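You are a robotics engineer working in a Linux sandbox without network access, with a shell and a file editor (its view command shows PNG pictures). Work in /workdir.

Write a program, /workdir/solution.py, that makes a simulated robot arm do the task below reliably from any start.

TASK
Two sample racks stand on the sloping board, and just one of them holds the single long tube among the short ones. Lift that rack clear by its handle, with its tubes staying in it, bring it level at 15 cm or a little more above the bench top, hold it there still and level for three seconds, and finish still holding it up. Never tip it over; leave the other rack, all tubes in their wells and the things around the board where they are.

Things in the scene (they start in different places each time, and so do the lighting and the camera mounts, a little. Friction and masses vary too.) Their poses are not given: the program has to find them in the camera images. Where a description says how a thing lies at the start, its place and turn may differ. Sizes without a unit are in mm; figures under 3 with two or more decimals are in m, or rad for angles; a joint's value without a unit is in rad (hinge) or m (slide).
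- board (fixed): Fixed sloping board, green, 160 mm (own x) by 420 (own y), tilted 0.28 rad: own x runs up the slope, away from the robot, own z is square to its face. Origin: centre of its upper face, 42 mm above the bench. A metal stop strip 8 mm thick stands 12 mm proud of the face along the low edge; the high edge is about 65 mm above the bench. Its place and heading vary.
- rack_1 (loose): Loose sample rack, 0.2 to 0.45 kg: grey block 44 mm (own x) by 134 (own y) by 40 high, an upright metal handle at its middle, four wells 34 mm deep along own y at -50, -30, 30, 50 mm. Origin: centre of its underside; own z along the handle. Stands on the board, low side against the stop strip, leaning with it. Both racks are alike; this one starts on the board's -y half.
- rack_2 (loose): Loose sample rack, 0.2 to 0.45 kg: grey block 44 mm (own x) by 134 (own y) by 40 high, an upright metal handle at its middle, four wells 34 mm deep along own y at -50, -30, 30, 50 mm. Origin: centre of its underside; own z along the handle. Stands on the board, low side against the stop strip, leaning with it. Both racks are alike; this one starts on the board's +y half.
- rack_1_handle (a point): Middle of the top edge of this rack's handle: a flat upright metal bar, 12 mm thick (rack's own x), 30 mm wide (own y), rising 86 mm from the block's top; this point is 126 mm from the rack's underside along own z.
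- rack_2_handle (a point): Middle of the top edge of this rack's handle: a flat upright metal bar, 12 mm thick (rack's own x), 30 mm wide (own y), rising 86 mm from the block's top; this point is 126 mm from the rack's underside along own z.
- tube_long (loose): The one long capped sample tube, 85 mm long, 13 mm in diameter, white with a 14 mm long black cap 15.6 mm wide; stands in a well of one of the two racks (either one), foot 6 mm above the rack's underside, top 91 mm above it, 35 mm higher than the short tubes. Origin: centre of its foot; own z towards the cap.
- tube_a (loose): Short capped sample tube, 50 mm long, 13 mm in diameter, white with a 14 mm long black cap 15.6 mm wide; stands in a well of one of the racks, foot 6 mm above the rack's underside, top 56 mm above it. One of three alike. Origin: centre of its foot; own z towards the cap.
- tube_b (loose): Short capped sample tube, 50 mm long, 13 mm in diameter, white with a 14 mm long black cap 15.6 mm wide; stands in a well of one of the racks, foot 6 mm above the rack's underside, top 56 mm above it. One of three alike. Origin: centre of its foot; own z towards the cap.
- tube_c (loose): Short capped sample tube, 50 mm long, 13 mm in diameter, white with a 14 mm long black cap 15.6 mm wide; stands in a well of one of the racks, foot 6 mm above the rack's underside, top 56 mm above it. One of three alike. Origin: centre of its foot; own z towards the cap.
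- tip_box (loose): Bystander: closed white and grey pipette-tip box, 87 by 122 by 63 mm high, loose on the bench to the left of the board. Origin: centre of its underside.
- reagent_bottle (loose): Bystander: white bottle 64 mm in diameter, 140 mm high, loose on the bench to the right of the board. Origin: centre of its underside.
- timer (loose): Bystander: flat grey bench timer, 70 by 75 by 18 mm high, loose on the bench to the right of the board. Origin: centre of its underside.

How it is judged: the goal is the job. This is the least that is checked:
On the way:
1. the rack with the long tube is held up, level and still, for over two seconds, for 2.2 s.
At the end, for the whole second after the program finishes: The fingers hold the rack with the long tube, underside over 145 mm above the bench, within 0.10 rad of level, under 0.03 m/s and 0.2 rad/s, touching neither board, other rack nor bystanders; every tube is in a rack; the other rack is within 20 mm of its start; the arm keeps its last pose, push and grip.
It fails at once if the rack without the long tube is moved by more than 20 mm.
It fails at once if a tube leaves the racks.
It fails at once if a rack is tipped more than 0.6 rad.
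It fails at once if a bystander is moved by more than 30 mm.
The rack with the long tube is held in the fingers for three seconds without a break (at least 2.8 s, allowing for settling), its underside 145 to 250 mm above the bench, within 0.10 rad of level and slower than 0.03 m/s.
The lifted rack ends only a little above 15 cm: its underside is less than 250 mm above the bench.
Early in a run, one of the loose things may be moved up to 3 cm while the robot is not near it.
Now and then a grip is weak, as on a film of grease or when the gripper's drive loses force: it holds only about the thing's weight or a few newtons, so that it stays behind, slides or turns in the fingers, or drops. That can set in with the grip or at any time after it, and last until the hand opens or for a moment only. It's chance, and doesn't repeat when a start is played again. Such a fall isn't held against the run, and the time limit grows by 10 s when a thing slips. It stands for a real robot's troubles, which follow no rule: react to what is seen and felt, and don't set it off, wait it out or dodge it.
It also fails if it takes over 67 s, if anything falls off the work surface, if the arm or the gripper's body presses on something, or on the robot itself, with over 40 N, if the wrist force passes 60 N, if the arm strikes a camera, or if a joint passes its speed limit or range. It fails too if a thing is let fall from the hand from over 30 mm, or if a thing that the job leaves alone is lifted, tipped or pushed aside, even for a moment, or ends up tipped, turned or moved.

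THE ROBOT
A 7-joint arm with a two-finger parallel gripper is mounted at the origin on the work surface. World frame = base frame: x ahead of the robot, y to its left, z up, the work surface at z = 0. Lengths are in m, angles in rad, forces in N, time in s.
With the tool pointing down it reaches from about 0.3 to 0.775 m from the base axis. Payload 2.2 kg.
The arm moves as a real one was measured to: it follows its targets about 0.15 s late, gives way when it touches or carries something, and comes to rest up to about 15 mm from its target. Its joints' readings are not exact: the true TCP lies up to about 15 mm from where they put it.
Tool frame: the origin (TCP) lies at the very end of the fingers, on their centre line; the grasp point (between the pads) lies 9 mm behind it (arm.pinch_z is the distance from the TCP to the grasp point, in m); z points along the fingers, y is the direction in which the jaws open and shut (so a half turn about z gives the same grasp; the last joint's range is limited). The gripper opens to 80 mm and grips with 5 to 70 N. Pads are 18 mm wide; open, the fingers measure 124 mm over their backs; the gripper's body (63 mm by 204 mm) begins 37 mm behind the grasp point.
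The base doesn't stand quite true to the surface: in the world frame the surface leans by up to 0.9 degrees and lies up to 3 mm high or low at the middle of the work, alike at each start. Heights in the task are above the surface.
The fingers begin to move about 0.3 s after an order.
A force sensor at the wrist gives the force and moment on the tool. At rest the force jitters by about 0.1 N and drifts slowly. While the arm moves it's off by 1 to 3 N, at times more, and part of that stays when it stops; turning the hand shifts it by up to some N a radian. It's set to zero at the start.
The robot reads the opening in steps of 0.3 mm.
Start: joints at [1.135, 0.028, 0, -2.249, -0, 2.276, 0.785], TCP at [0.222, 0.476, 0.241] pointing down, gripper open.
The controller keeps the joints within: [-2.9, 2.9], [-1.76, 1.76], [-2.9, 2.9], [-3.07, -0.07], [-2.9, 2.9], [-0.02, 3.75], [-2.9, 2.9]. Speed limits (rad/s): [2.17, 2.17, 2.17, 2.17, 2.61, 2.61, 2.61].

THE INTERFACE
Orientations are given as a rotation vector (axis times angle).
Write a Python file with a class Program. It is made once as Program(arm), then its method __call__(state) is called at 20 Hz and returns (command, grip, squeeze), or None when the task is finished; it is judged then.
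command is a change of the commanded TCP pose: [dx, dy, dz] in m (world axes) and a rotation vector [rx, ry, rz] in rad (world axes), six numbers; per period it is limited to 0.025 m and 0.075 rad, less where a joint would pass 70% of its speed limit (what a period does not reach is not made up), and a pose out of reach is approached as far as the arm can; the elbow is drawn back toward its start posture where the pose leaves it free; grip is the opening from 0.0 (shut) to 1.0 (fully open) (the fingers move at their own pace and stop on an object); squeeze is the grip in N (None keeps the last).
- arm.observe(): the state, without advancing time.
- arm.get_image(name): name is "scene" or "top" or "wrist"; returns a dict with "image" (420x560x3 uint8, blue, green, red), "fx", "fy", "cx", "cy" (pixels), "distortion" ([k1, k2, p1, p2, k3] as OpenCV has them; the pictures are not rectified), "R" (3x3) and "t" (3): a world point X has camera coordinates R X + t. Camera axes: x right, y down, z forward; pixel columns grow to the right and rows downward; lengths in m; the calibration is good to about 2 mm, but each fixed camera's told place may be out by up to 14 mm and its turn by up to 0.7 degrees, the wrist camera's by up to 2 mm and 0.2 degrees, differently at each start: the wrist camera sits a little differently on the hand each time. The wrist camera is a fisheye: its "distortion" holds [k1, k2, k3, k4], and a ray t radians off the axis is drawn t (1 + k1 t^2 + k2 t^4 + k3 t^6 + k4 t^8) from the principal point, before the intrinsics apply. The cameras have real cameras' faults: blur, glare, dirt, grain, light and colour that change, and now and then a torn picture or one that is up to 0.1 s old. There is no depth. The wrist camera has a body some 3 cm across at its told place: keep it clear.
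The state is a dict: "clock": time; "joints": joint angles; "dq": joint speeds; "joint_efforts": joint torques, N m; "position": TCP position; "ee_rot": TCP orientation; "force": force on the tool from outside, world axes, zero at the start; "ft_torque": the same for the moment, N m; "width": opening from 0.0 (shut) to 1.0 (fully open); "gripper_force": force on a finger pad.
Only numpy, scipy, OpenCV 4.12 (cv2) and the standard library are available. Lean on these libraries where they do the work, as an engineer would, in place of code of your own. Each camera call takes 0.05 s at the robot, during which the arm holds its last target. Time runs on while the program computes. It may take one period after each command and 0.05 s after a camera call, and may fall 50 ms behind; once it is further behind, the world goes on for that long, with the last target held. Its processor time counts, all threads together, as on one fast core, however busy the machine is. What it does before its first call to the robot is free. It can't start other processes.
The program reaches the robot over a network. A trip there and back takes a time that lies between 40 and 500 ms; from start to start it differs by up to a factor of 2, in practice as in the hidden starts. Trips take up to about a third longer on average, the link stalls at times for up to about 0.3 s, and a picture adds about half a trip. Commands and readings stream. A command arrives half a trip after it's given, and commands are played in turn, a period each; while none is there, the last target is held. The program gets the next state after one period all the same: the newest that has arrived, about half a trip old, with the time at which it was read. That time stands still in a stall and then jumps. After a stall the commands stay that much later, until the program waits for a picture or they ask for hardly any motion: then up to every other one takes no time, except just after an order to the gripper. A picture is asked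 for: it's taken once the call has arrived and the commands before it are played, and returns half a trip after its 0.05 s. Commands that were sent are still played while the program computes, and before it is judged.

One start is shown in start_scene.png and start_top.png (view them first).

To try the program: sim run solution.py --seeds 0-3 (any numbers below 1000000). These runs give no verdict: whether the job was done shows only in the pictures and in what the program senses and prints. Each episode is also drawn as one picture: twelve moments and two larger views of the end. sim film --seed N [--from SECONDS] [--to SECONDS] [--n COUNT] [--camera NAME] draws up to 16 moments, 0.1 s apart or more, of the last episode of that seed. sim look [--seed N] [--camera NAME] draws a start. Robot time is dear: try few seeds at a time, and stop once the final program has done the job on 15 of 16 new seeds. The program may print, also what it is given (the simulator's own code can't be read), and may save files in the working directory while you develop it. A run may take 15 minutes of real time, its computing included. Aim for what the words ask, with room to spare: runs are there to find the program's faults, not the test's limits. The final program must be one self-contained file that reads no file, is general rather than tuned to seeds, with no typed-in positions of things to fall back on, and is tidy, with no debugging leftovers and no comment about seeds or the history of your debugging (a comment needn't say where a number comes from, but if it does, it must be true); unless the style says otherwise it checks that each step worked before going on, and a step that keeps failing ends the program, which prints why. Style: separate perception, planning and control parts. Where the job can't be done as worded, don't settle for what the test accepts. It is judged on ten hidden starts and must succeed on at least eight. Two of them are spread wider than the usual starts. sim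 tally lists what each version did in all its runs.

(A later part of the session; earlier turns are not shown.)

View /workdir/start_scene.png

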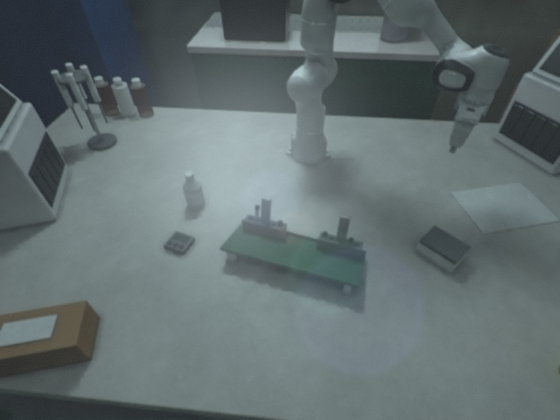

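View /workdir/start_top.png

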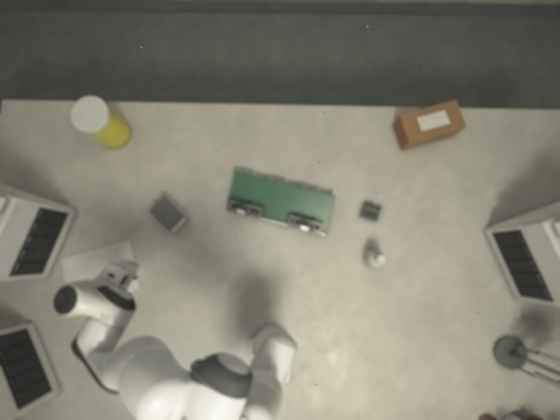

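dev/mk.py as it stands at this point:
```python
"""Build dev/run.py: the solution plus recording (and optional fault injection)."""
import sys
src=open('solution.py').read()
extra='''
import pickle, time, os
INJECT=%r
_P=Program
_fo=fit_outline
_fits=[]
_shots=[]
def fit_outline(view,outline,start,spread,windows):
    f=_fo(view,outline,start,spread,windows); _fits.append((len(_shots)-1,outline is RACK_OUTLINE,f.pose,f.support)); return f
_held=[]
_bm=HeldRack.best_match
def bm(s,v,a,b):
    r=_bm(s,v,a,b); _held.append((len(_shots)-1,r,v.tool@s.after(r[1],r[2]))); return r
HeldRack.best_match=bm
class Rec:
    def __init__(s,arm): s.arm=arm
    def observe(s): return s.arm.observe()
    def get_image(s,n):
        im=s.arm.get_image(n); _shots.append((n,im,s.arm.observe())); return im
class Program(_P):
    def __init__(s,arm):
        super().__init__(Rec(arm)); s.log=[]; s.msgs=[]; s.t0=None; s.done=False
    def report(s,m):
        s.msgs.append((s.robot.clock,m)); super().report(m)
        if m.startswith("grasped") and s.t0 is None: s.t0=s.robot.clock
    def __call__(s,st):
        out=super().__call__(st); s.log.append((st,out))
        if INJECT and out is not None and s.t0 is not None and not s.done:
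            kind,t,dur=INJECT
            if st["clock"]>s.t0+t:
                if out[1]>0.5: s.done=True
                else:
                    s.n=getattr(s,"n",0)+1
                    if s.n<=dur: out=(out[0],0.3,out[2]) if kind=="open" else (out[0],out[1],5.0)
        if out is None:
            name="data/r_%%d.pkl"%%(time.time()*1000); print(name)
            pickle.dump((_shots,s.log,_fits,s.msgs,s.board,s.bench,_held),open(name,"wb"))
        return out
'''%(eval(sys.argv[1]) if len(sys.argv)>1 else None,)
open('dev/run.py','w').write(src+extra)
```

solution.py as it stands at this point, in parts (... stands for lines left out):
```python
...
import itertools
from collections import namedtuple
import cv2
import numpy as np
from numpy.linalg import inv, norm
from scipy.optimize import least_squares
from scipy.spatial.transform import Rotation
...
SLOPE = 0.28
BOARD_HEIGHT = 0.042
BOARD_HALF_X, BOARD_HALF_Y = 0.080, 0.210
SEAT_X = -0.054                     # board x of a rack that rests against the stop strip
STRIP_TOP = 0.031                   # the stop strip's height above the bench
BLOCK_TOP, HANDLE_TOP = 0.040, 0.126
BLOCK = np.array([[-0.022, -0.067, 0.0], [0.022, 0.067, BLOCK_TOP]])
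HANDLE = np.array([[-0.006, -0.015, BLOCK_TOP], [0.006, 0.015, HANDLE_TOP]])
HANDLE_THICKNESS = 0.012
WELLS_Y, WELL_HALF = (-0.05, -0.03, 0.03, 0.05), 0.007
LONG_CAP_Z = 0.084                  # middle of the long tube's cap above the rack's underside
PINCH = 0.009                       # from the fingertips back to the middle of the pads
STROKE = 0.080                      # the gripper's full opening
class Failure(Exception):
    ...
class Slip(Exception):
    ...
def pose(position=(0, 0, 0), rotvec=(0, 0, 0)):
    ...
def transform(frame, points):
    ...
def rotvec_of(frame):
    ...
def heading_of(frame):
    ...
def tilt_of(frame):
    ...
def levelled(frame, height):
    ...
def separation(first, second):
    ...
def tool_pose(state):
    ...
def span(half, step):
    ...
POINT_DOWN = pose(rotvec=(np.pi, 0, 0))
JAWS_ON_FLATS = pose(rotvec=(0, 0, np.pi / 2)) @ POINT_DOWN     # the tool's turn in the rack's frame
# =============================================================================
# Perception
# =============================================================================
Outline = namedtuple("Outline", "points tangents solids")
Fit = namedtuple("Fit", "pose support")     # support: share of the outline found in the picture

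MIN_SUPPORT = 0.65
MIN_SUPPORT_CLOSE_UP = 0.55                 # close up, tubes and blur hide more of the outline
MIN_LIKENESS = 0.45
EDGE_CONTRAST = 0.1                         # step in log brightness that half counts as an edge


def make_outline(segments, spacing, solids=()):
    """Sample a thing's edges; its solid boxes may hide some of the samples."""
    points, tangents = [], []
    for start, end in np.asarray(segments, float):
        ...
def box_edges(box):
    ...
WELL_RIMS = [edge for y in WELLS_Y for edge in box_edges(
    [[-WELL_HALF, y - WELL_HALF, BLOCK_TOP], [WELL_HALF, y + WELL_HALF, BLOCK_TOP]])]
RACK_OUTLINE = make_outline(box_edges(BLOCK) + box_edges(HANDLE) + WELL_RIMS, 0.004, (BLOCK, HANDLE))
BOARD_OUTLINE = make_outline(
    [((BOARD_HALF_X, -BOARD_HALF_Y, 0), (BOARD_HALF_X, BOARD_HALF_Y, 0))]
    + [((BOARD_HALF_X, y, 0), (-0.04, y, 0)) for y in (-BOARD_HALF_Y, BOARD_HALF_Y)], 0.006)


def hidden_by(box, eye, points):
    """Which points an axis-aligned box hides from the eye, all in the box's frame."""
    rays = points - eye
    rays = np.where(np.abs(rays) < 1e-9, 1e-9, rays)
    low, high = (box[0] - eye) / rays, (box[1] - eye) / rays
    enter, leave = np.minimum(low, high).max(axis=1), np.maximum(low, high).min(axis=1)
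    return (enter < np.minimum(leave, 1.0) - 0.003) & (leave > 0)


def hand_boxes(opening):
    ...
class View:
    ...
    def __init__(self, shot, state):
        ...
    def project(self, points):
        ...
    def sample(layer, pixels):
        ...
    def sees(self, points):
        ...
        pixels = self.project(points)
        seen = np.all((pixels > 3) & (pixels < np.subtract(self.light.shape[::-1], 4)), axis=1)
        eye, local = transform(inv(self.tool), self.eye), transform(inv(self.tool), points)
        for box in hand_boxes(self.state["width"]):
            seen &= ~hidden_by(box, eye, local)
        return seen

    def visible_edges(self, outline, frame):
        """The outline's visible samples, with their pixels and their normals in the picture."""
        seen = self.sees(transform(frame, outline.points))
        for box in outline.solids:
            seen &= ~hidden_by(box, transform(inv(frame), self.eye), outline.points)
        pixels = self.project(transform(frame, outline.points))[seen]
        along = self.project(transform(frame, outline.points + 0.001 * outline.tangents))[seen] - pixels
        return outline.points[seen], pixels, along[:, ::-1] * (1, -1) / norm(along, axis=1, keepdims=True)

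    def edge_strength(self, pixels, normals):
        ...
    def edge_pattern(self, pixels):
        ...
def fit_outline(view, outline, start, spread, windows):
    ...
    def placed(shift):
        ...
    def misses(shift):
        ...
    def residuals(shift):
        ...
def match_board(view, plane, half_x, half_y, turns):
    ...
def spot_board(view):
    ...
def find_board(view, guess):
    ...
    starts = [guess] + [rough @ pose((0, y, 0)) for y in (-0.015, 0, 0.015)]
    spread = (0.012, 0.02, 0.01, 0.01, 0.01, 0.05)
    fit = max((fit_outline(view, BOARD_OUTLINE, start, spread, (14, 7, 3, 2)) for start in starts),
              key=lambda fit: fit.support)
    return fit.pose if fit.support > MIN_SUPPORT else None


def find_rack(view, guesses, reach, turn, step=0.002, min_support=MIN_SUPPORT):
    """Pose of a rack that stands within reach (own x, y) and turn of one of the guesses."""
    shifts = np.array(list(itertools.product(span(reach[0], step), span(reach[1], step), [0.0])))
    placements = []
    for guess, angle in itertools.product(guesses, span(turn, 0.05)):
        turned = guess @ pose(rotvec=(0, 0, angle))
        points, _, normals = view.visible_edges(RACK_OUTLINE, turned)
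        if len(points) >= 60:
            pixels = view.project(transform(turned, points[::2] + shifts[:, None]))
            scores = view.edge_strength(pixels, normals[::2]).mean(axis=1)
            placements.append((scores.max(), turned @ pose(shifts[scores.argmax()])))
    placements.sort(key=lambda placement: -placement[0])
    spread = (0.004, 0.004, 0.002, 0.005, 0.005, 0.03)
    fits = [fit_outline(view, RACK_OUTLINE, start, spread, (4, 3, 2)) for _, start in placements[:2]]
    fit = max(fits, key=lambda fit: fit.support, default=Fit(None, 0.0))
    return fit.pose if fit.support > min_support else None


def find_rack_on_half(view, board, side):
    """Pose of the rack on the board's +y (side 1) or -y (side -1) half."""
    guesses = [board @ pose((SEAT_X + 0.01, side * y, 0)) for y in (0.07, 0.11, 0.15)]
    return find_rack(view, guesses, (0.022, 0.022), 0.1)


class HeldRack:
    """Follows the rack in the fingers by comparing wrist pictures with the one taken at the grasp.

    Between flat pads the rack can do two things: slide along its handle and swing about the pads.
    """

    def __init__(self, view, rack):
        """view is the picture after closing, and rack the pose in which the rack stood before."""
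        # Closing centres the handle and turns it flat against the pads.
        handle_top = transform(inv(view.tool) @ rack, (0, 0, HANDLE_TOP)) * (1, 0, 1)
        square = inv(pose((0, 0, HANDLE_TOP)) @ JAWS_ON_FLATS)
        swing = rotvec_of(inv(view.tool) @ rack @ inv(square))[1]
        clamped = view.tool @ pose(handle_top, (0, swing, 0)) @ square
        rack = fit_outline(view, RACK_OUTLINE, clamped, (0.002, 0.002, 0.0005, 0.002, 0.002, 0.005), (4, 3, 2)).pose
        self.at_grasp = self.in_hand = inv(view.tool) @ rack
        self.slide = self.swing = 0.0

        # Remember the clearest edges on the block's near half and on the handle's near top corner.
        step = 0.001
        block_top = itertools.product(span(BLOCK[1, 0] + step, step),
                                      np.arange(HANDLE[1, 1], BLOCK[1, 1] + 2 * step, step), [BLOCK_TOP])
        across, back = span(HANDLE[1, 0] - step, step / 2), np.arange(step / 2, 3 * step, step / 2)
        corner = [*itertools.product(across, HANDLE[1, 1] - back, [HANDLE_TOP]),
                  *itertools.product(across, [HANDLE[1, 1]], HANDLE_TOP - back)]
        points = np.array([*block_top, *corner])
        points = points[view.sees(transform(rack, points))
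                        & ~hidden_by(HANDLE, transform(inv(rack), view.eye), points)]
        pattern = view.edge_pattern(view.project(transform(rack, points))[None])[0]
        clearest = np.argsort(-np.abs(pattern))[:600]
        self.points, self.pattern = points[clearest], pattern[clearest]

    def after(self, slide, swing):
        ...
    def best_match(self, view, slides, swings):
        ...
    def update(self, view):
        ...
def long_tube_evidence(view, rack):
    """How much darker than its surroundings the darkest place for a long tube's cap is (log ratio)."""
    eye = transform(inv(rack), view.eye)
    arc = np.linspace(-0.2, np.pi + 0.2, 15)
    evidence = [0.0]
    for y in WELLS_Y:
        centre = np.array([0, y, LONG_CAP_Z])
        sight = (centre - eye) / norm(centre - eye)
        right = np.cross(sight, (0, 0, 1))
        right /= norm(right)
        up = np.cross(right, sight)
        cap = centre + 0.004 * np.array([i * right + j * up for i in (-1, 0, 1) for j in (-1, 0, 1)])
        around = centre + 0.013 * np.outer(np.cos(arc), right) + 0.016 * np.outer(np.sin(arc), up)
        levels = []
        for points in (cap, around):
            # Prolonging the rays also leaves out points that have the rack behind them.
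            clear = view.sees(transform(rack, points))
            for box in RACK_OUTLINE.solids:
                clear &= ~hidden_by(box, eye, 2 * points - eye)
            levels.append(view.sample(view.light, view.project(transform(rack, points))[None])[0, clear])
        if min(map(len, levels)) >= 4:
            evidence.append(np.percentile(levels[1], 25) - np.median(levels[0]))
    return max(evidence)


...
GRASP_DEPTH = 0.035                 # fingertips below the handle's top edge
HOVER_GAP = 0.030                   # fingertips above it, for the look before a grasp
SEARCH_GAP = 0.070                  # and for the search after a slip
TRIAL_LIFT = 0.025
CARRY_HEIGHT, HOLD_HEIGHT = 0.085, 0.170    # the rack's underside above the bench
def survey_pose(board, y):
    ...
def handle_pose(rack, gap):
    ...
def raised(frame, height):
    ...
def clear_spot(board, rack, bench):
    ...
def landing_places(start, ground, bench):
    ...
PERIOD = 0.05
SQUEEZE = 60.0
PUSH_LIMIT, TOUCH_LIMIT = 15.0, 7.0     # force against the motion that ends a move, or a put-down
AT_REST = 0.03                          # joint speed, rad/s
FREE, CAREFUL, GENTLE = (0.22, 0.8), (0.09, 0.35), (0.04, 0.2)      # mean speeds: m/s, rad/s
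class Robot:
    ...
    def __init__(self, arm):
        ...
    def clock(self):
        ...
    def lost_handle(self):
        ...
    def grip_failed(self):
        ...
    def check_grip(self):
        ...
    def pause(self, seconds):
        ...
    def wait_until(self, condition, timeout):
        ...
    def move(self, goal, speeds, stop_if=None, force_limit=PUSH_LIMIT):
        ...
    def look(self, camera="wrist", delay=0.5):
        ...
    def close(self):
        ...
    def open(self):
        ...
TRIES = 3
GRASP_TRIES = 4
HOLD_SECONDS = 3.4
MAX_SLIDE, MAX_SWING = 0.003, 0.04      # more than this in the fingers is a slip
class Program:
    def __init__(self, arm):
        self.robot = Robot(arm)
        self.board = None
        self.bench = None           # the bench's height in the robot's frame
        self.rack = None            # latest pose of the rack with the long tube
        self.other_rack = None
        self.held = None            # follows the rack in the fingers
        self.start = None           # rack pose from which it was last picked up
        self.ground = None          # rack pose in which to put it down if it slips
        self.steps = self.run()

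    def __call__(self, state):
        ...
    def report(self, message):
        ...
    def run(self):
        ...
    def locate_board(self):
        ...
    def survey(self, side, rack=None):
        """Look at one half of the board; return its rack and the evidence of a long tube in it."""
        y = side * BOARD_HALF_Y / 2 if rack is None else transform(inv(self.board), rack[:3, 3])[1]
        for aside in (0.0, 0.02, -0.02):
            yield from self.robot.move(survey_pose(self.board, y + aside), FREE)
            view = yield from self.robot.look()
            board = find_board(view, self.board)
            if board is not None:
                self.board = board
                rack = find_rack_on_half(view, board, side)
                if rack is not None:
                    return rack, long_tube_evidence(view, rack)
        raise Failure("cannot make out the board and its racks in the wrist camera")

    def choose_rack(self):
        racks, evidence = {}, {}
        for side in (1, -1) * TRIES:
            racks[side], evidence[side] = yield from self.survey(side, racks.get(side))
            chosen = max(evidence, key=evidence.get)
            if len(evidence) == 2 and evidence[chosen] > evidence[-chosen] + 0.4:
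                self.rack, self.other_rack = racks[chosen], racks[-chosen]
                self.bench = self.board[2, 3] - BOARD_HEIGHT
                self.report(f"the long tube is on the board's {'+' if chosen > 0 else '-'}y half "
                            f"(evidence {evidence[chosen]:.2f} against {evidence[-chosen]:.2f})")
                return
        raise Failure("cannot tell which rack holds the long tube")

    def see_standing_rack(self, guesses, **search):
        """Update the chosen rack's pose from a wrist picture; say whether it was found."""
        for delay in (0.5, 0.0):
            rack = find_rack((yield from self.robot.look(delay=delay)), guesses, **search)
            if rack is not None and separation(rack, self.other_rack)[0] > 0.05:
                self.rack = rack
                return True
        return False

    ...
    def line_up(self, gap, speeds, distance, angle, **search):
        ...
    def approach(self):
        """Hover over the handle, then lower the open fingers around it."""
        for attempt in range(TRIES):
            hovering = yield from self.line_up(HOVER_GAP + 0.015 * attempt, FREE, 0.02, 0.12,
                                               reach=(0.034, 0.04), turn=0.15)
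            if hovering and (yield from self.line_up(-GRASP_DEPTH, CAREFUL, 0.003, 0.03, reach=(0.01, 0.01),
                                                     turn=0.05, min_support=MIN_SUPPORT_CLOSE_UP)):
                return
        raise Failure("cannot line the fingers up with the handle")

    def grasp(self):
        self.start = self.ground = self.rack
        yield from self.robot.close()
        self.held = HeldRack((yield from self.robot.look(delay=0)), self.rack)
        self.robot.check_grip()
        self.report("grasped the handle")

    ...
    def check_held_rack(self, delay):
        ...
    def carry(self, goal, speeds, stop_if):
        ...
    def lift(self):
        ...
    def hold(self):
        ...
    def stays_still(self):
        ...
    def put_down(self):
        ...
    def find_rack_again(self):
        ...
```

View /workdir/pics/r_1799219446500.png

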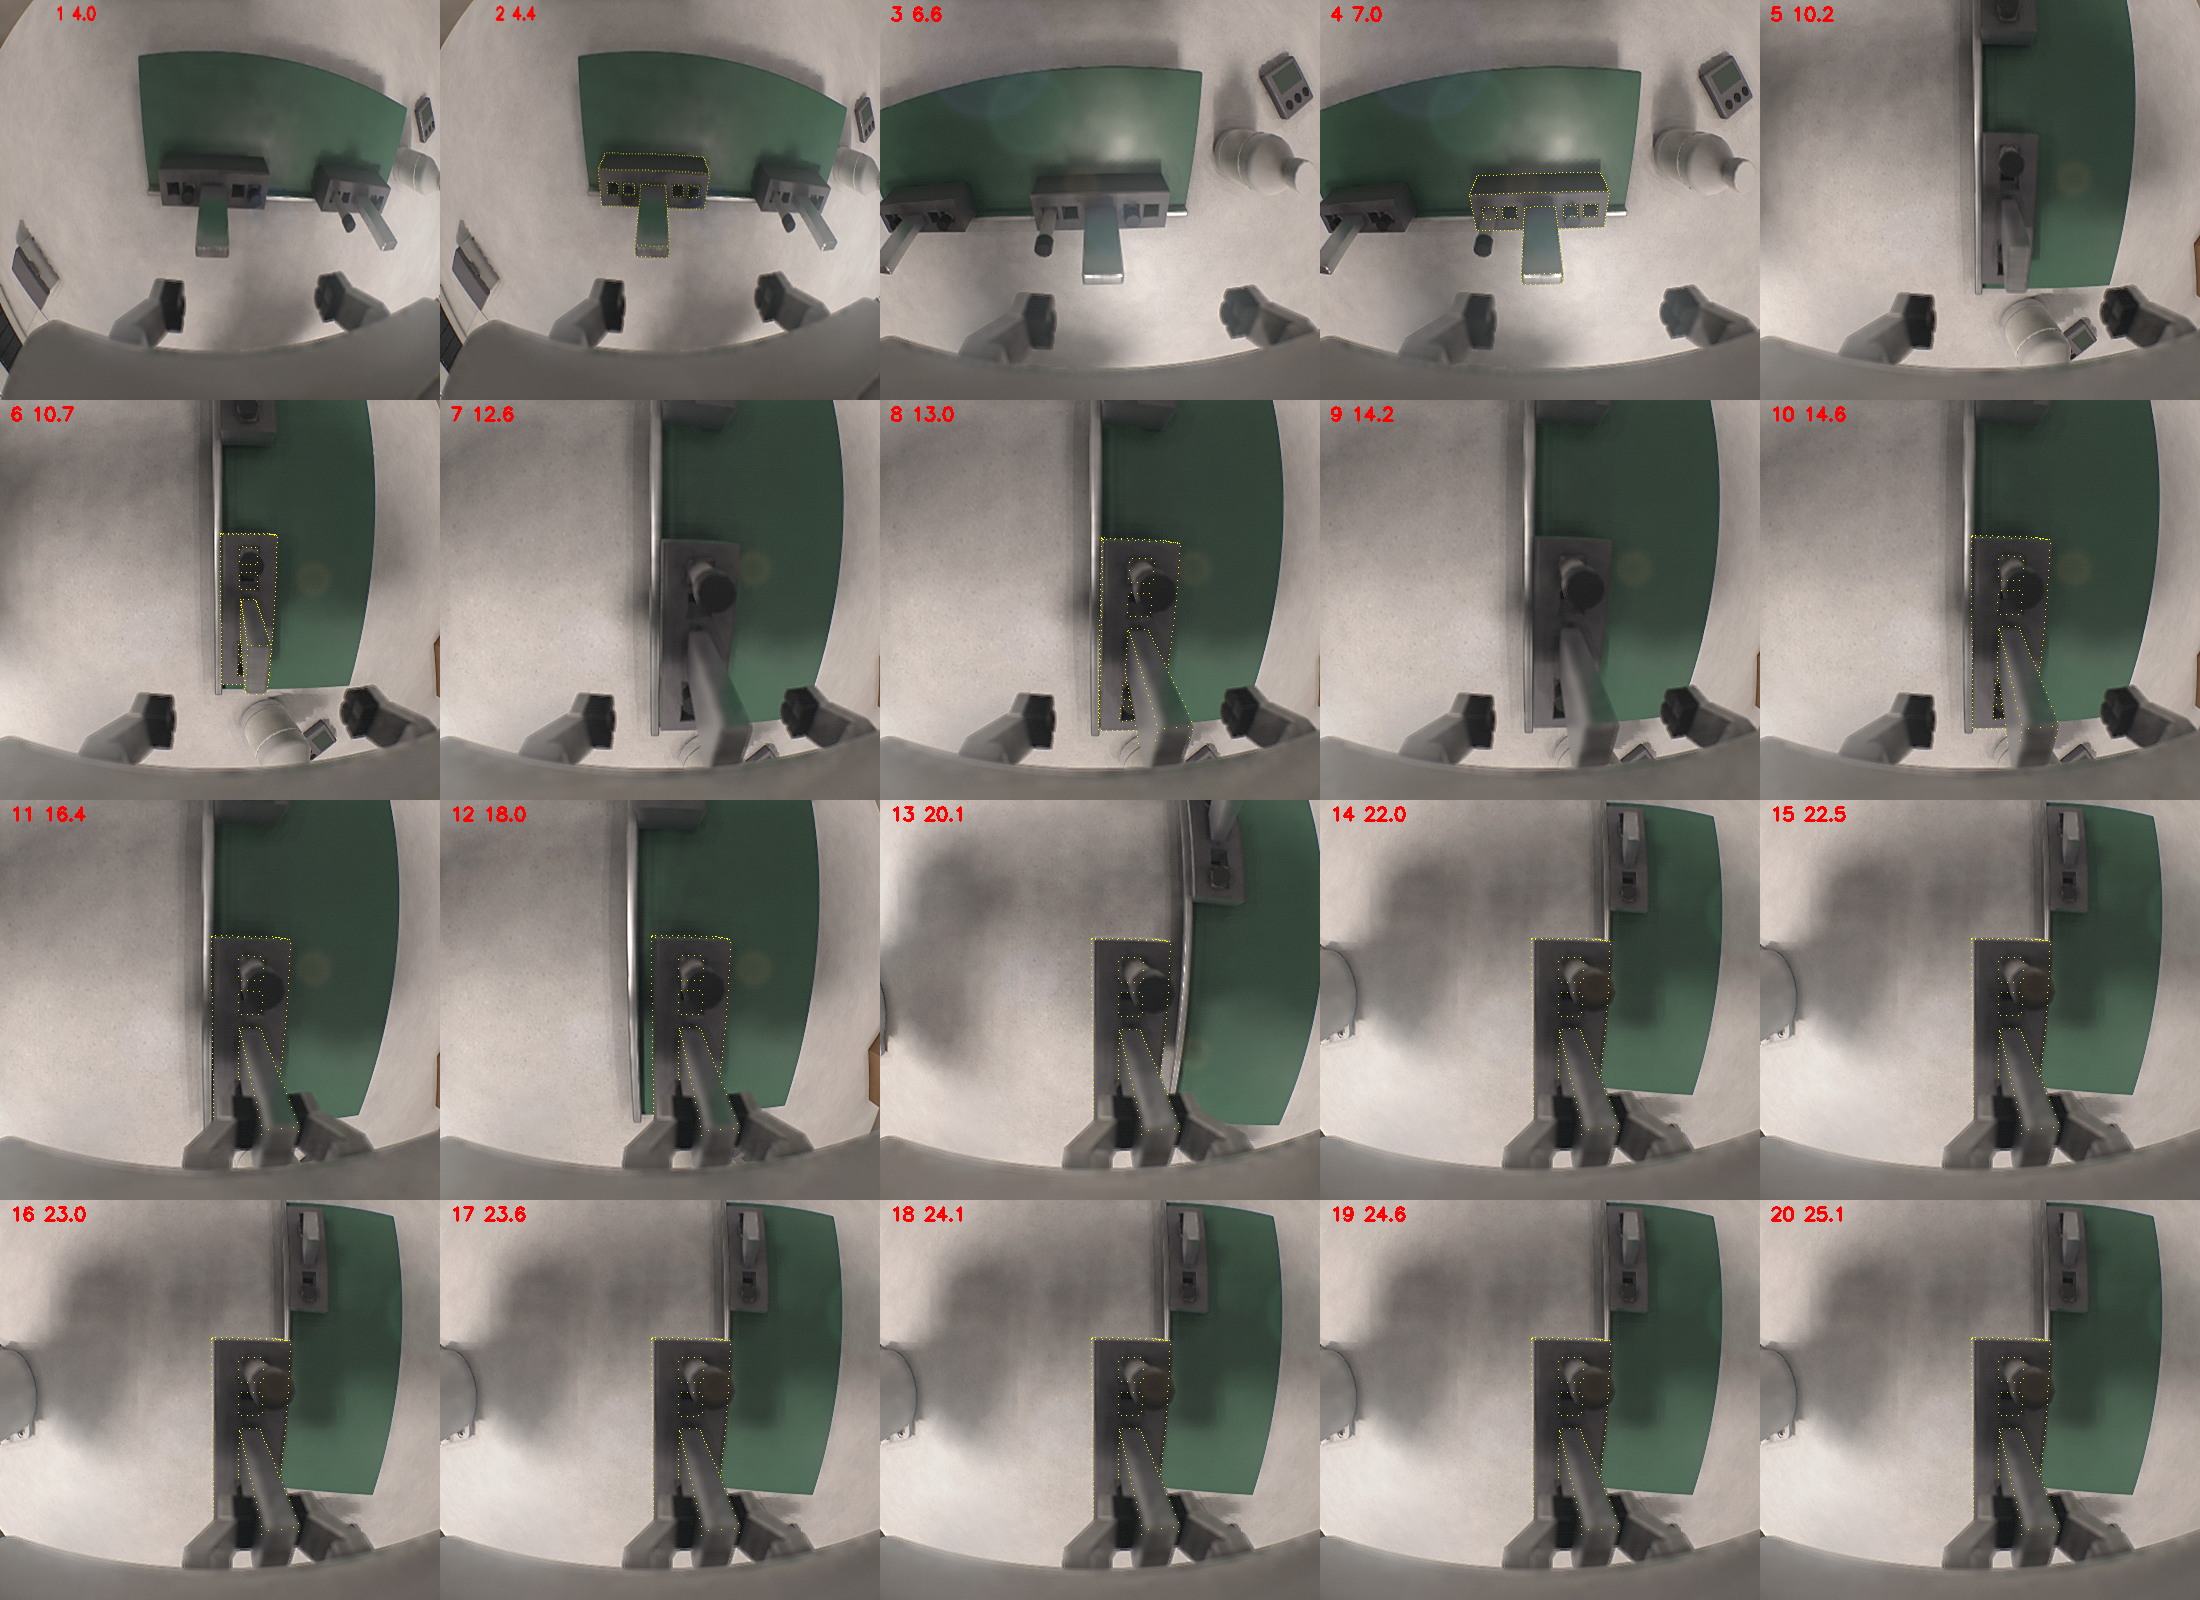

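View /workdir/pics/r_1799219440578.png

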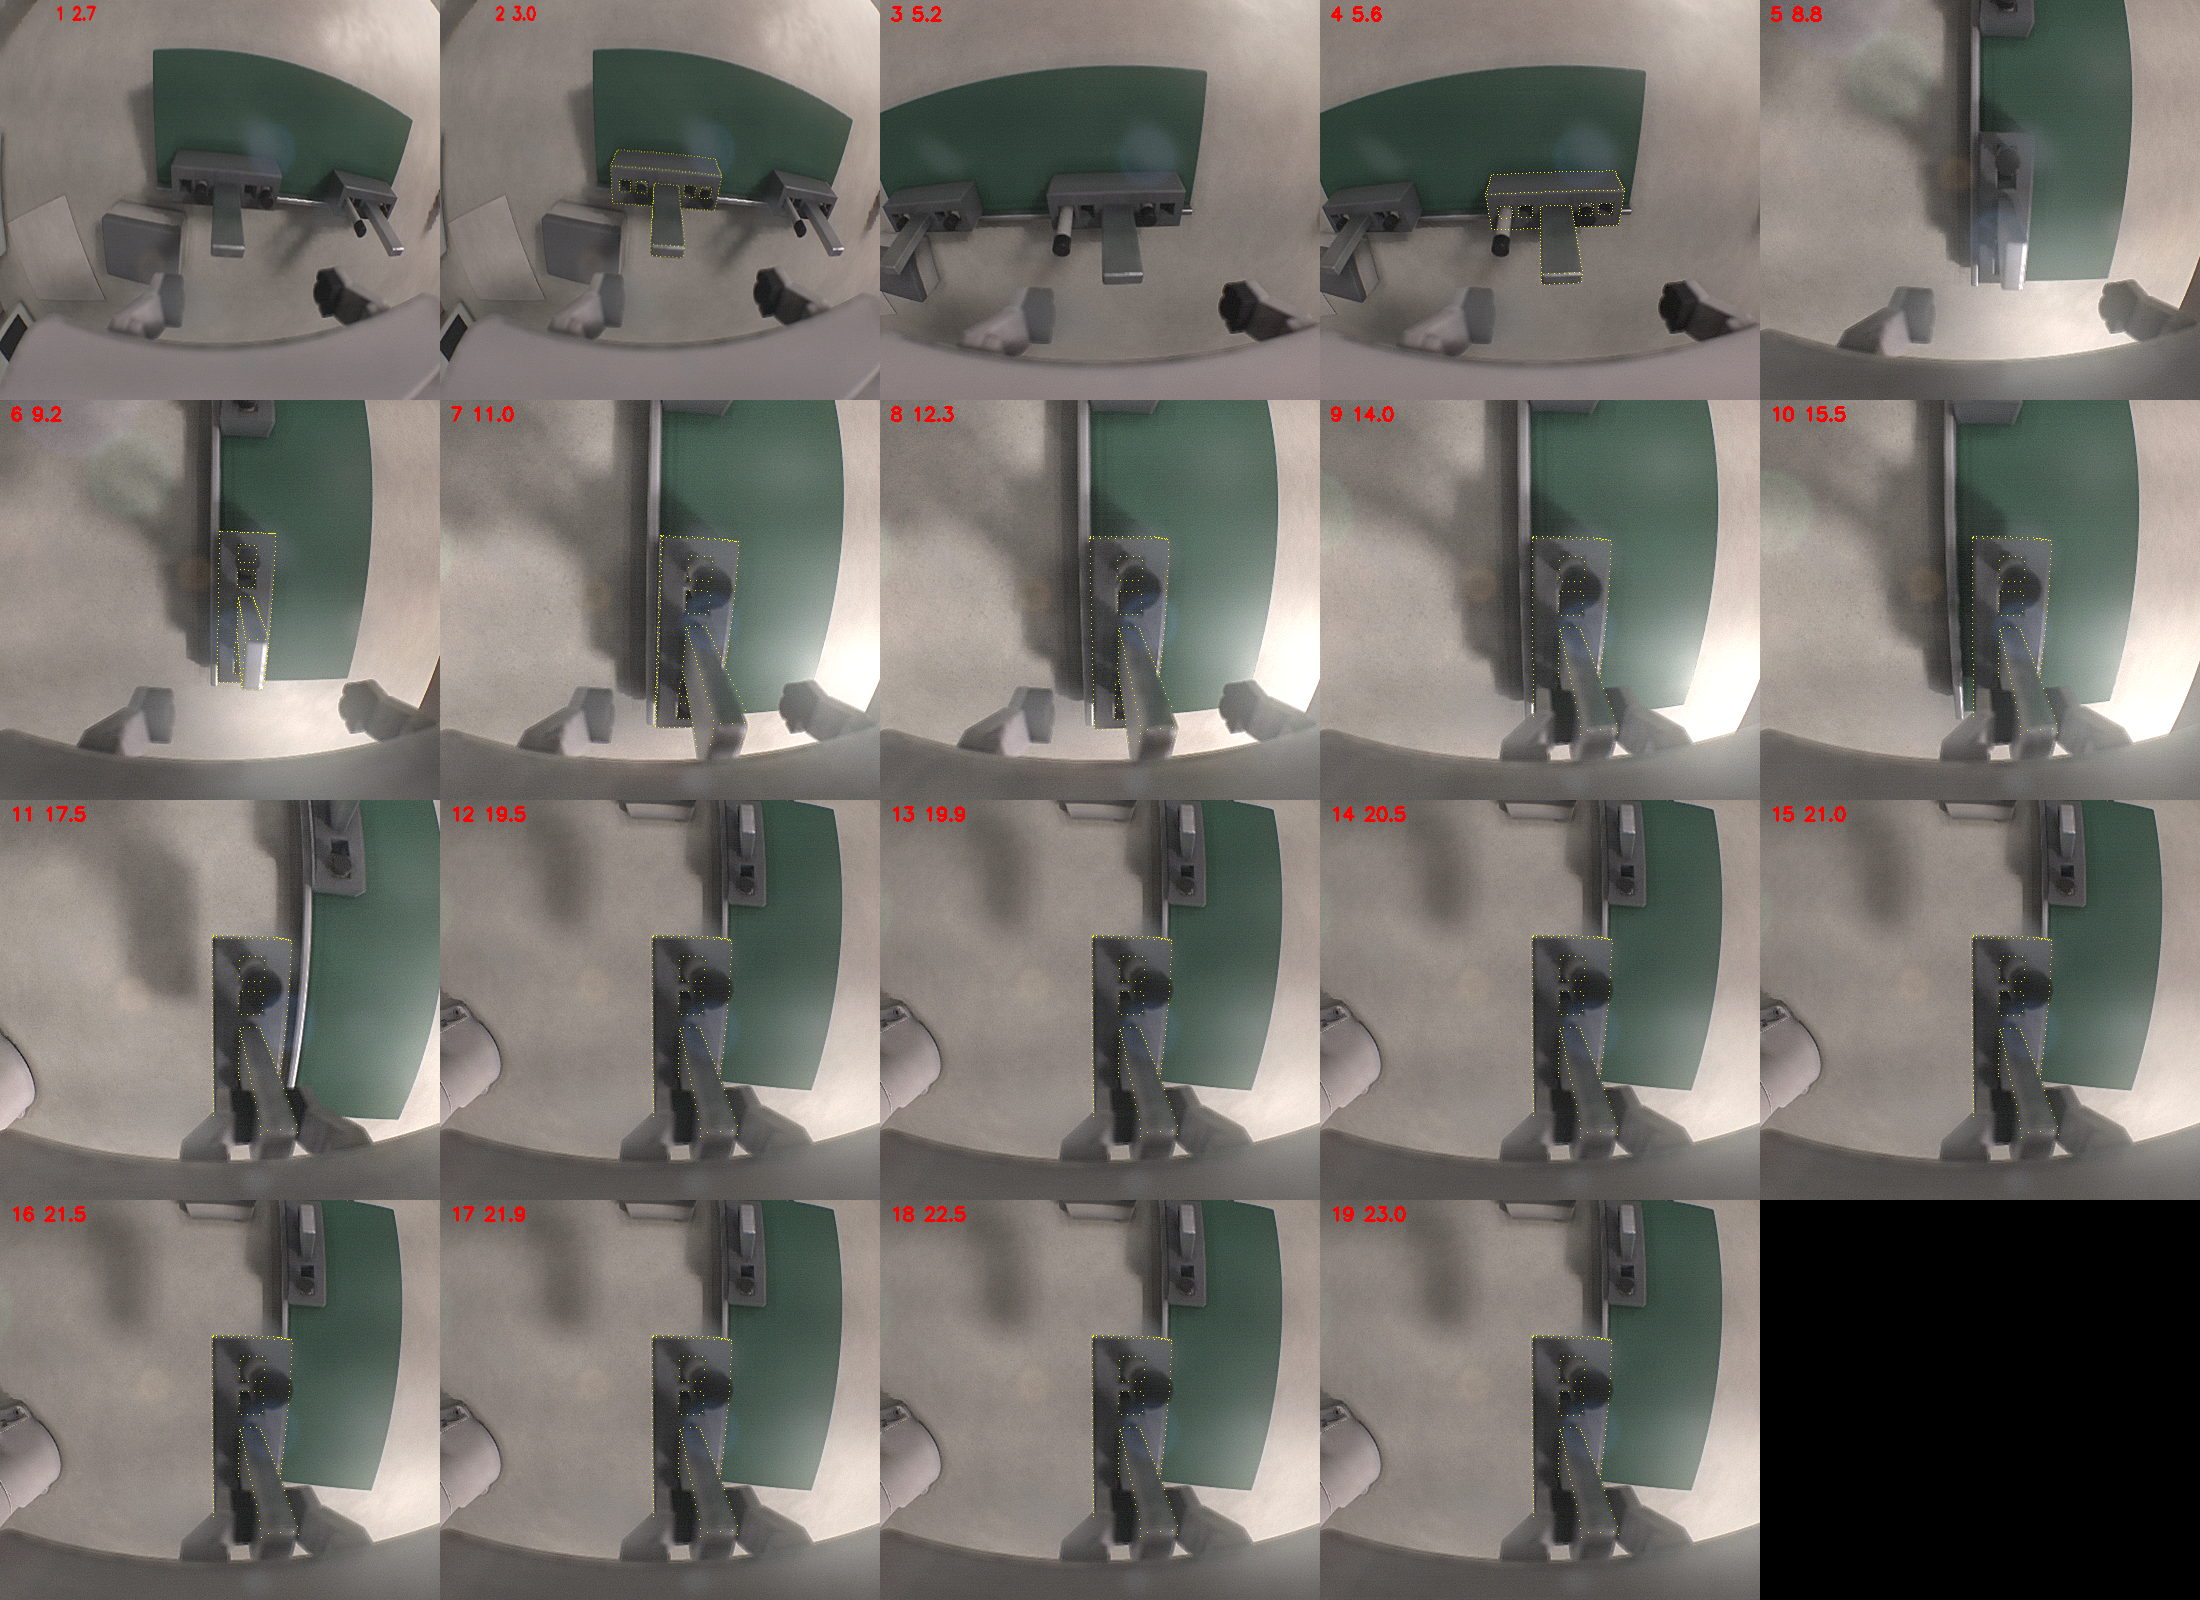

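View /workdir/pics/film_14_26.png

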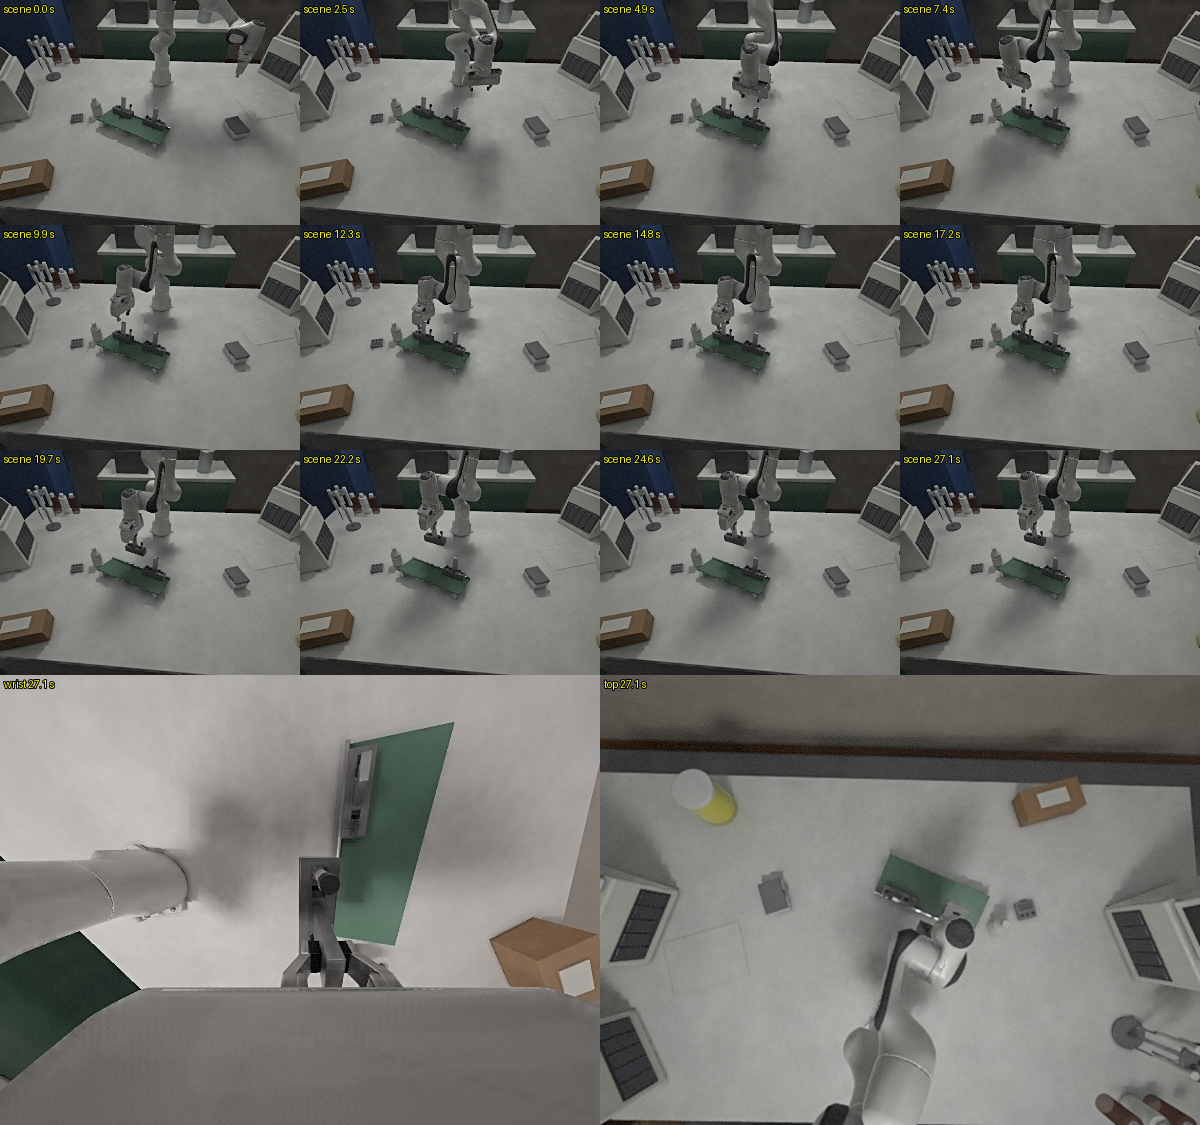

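```bash
cd /workdir; cat > dev/ed.py <<'E'
class Ed:
    def __init__(s,f): s.f=f; s.s=open(f).read()
    def sub(s,a,b):
        assert s.s.count(a)==1,(s.s.count(a),a); s.s=s.s.replace(a,b)
    def between(s,a,b,new):
        i=s.s.index(a); j=s.s.index(b,i) if b else len(s.s); s.s=s.s[:i]+new+s.s[j:]
    def save(s): open(s.f,'w').write(s.s)
E
python3 - <<'E'
import sys; sys.path.insert(0,'dev')
from ed import Ed
e=Ed('solution.py')
e.sub("MIN_SUPPORT_CLOSE_UP = 0.55                 # close up, tubes and blur hide more of the outline\nMIN_LIKENESS = 0.45\n","MIN_SUPPORT_AS_EXPECTED = 0.5               # enough for a rack that is where it was last seen\nMIN_LIKENESS = 0.35\n")
e.sub("def find_rack(view, guesses, reach, turn, step=0.002, min_support=MIN_SUPPORT):","def find_rack(view, outline, guesses, reach, turn, step=0.002):")
e.sub("view.visible_edges(RACK_OUTLINE, turned)","view.visible_edges(outline, turned)")
e.sub('''fit_outline(view, RACK_OUTLINE, start, spread, (4, 3, 2)) for _, start in placements[:2]]
    fit = max(fits, key=lambda fit: fit.support, default=Fit(None, 0.0))
    return fit.pose if fit.support > min_support else None''','''fit_outline(view, outline, start, spread, (4, 3, 2)) for _, start in placements[:2]]
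    if not fits:
        return None
    fit = max(fits, key=lambda fit: fit.support)
    as_expected = separation(fit.pose, guesses[0])[0] < 0.008
    return fit.pose if fit.support > (MIN_SUPPORT_AS_EXPECTED if as_expected else MIN_SUPPORT) else None''')
e.sub("find_rack(view, guesses, (0.022, 0.022), 0.1)","find_rack(view, RACK_OUTLINE, guesses, (0.022, 0.022), 0.1)")
e.sub('''def hidden_by(box''','''def outline_with_long_tube(well_y):
    """The rack's outline, less what the long tube may hide as it rocks in the well at well_y."""
    tube = np.array([[-0.011, well_y - 0.011, BLOCK_TOP + 0.005], [0.011, well_y + 0.011, LONG_CAP_Z + 0.008]])
    return RACK_OUTLINE._replace(solids=RACK_OUTLINE.solids + (tube,))


def hidden_by(box''')
e.sub("def __init__(self, view, rack):","def __init__(self, view, outline, rack):")
e.sub("fit_outline(view, RACK_OUTLINE, clamped","fit_outline(view, outline, clamped")
e.sub('''        points = points[view.sees(transform(rack, points))
                        & ~hidden_by(HANDLE, transform(inv(rack), view.eye), points)]
''','''        points = points[view.sees_on(outline, rack, points)]
''')
e.sub('''        seen = self.sees(transform(frame, outline.points))
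        for box in outline.solids:
            seen &= ~hidden_by(box, transform(inv(frame), self.eye), outline.points)
''','''        seen = self.sees_on(outline, frame, outline.points)
''')
e.sub('''    def visible_edges(''','''    def sees_on(self, outline, frame, points):
        """Which of a thing's own points are in sight and not behind its solid parts."""
        seen = self.sees(transform(frame, points))
        for box in outline.solids:
            seen &= ~hidden_by(box, transform(inv(frame), self.eye), points)
        return seen

    def visible_edges(''')
e.sub('''    """How much darker than its surroundings the darkest place for a long tube's cap is (log ratio)."""''','''    """For each well: how much darker than its surroundings the place of a long tube's cap is (log ratio)."""''')
e.sub("    evidence = [0.0]\n    for y in WELLS_Y:","    evidence = np.zeros(len(WELLS_Y))\n    for well, y in enumerate(WELLS_Y):")
e.sub("evidence.append(np.percentile(levels[1], 25) - np.median(levels[0]))\n    return max(evidence)","evidence[well] = max(np.percentile(levels[1], 25) - np.median(levels[0]), 0)\n    return evidence")
e.between("    def choose_rack","    def see_standing_rack",'''    def choose_rack(self):
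        racks, evidence = {}, {1: 0.0, -1: 0.0}
        for _ in range(TRIES):
            for side in evidence:
                racks[side], seen = yield from self.survey(side, racks.get(side))
                evidence[side] += seen
            other, chosen = sorted(evidence, key=lambda side: evidence[side].max())
            if evidence[chosen].max() > evidence[other].max() + 0.4:
                self.rack, self.other_rack = racks[chosen], racks[other]
                self.outline = outline_with_long_tube(WELLS_Y[evidence[chosen].argmax()])
                self.bench = self.board[2, 3] - BOARD_HEIGHT
                self.report(f"the long tube is on the board's {'+' if chosen > 0 else '-'}y half "
                            f"(evidence {evidence[chosen].max():.2f} against {evidence[other].max():.2f})")
                return
        raise Failure("cannot tell which rack holds the long tube")

''')
e.sub("return its rack and the evidence of a long tube in it.","return its rack and each well's evidence of a long tube.")
e.sub("find_rack((yield from self.robot.look(delay=delay)), guesses, **search)","find_rack((yield from self.robot.look(delay=delay)), self.outline, guesses, **search)")
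e.sub('''            if hovering and (yield from self.line_up(-GRASP_DEPTH, CAREFUL, 0.003, 0.03, reach=(0.01, 0.01),
                                                     turn=0.05, min_support=MIN_SUPPORT_CLOSE_UP)):''','''            if hovering and (yield from self.line_up(-GRASP_DEPTH, CAREFUL, 0.003, 0.03,
                                                     reach=(0.01, 0.01), turn=0.05)):''')
e.sub("HeldRack((yield from self.robot.look(delay=0)), self.rack)","HeldRack((yield from self.robot.look(delay=0)), self.outline, self.rack)")
e.sub("        self.other_rack = None\n","        self.outline = None         # its edge model\n        self.other_rack = None\n")
e.save()
e=Ed('dev/mk.py'); e.sub("outline is RACK_OUTLINE","outline is not BOARD_OUTLINE"); e.save()
E
cat > dev/t4.py <<'E'
import sys,pickle,glob,time; sys.path.insert(0,'.')
from solution import *
import solution as S
_fo=S.fit_outline; sup=[]
def fo(*a):
    f=_fo(*a); sup.append(f.support); return f
S.fit_outline=fo
np.set_printoptions(precision=3,suppress=True)
for f in sorted(glob.glob('data/old/r_*')+glob.glob('data/r_*')):
    shots,log,fits=pickle.load(open(f,'rb'))[:3]; H=None; print(f); ev=[]; out=[]
    for i,(n,im,st) in enumerate(shots):
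        fs=[x for x in fits if x[0]==i and x[1]]
        if n!='wrist': continue
        v=View(im,st)
        if st['width']>0.5:
            if not fs: continue
            H=None; T=max(fs,key=lambda x:x[3])[2]
            if len(ev)<2:
                ev.append(long_tube_evidence(v,T)); O=outline_with_long_tube(WELLS_Y[np.argmax(ev)%4]); out.append(str(ev[-1]))
            else: sup.clear(); find_rack(v,O,[T],(0.01,0.01),0.05); out.append('s%.2f'%max(sup))
        elif H is None: H=HeldRack(v,O,T); k=0
        elif k<4:
            k+=1; H.update(v); out.append('h%.2f/%.1f/%.3f'%(H.best_match(v,np.array([H.slide]),[H.swing])[0],H.slide*1000,H.swing))
    print('  ',*out)
E
python3 dev/t4.py
```

```text
data/old/r_1799219164937.pkl
   [1.452 0.    0.01  0.011] [0.    0.001 0.    0.008] s0.83 s0.73 h0.97/0.0/0.000 h0.89/0.2/0.000 h0.88/0.0/-0.002 h0.89/0.0/-0.004
data/old/r_1799219168315.pkl
   [1.674 0.    0.    0.   ] [0.01  0.001 0.008 0.   ] s0.85 s0.77 s0.82 h0.96/0.0/0.000 h0.87/0.8/0.002 h0.86/0.2/-0.004 h0.86/0.2/-0.006
data/old/r_1799219192704.pkl
   [0.017 0.012 0.002 0.023] [0.   2.05 0.   0.  ] s0.80 s0.76 s0.72 h0.97/0.0/0.000 h0.78/-0.8/0.002 h0.80/-1.8/0.006 s0.81 s0.94 s0.82 s0.80 h0.96/0.0/-0.002 h0.94/-0.2/0.000 h0.92/-0.2/0.000 h0.92/-0.5/0.000
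data/old/r_1799219207806.pkl
   [0.    0.083 1.599 0.   ] [0.    0.106 0.    0.   ] s0.90 s0.79 s0.78 h0.98/0.0/0.000 h0.88/0.2/0.000 s0.82 s0.91 s0.75 s0.83 h0.95/0.0/0.000 h0.95/0.0/0.000 s0.84 s0.84 s0.87 s0.84 h0.95/-0.2/-0.002 h0.94/0.0/0.000 h0.91/0.0/-0.004 h0.91/0.0/-0.004
data/r_1799219440578.pkl
   [0. 0. 0. 0.] [0.009 0.006 0.    0.75 ] s0.68 s0.76 s0.77 h0.84/0.0/-0.002 h0.69/0.0/0.006 h0.69/-0.2/0.002 h0.68/-0.2/0.004
data/r_1799219444167.pkl
   [0.    0.017 2.092 0.   ] [0. 0. 0. 0.] s0.86 s0.78 s0.75 h0.94/-0.2/-0.002 h0.82/-0.2/0.002 h0.86/-0.8/0.000 h0.86/-0.8/0.000
data/r_1799219445253.pkl
   [1.51  0.    0.053 0.   ] [0.039 0.039 0.    0.136] s0.83 s0.76 s0.79 h0.96/0.0/0.000 h0.86/-0.8/0.002 h0.89/-0.5/0.002 h0.89/-0.5/0.002
data/r_1799219446500.pkl
   [0.049 0.019 0.063 0.001] [0.019 0.    0.    0.85 ] s0.86 s0.76 s0.73 h0.77/0.2/0.004 h0.68/36.0/-0.026 h0.68/0.0/-0.015 h0.68/0.2/-0.017
```

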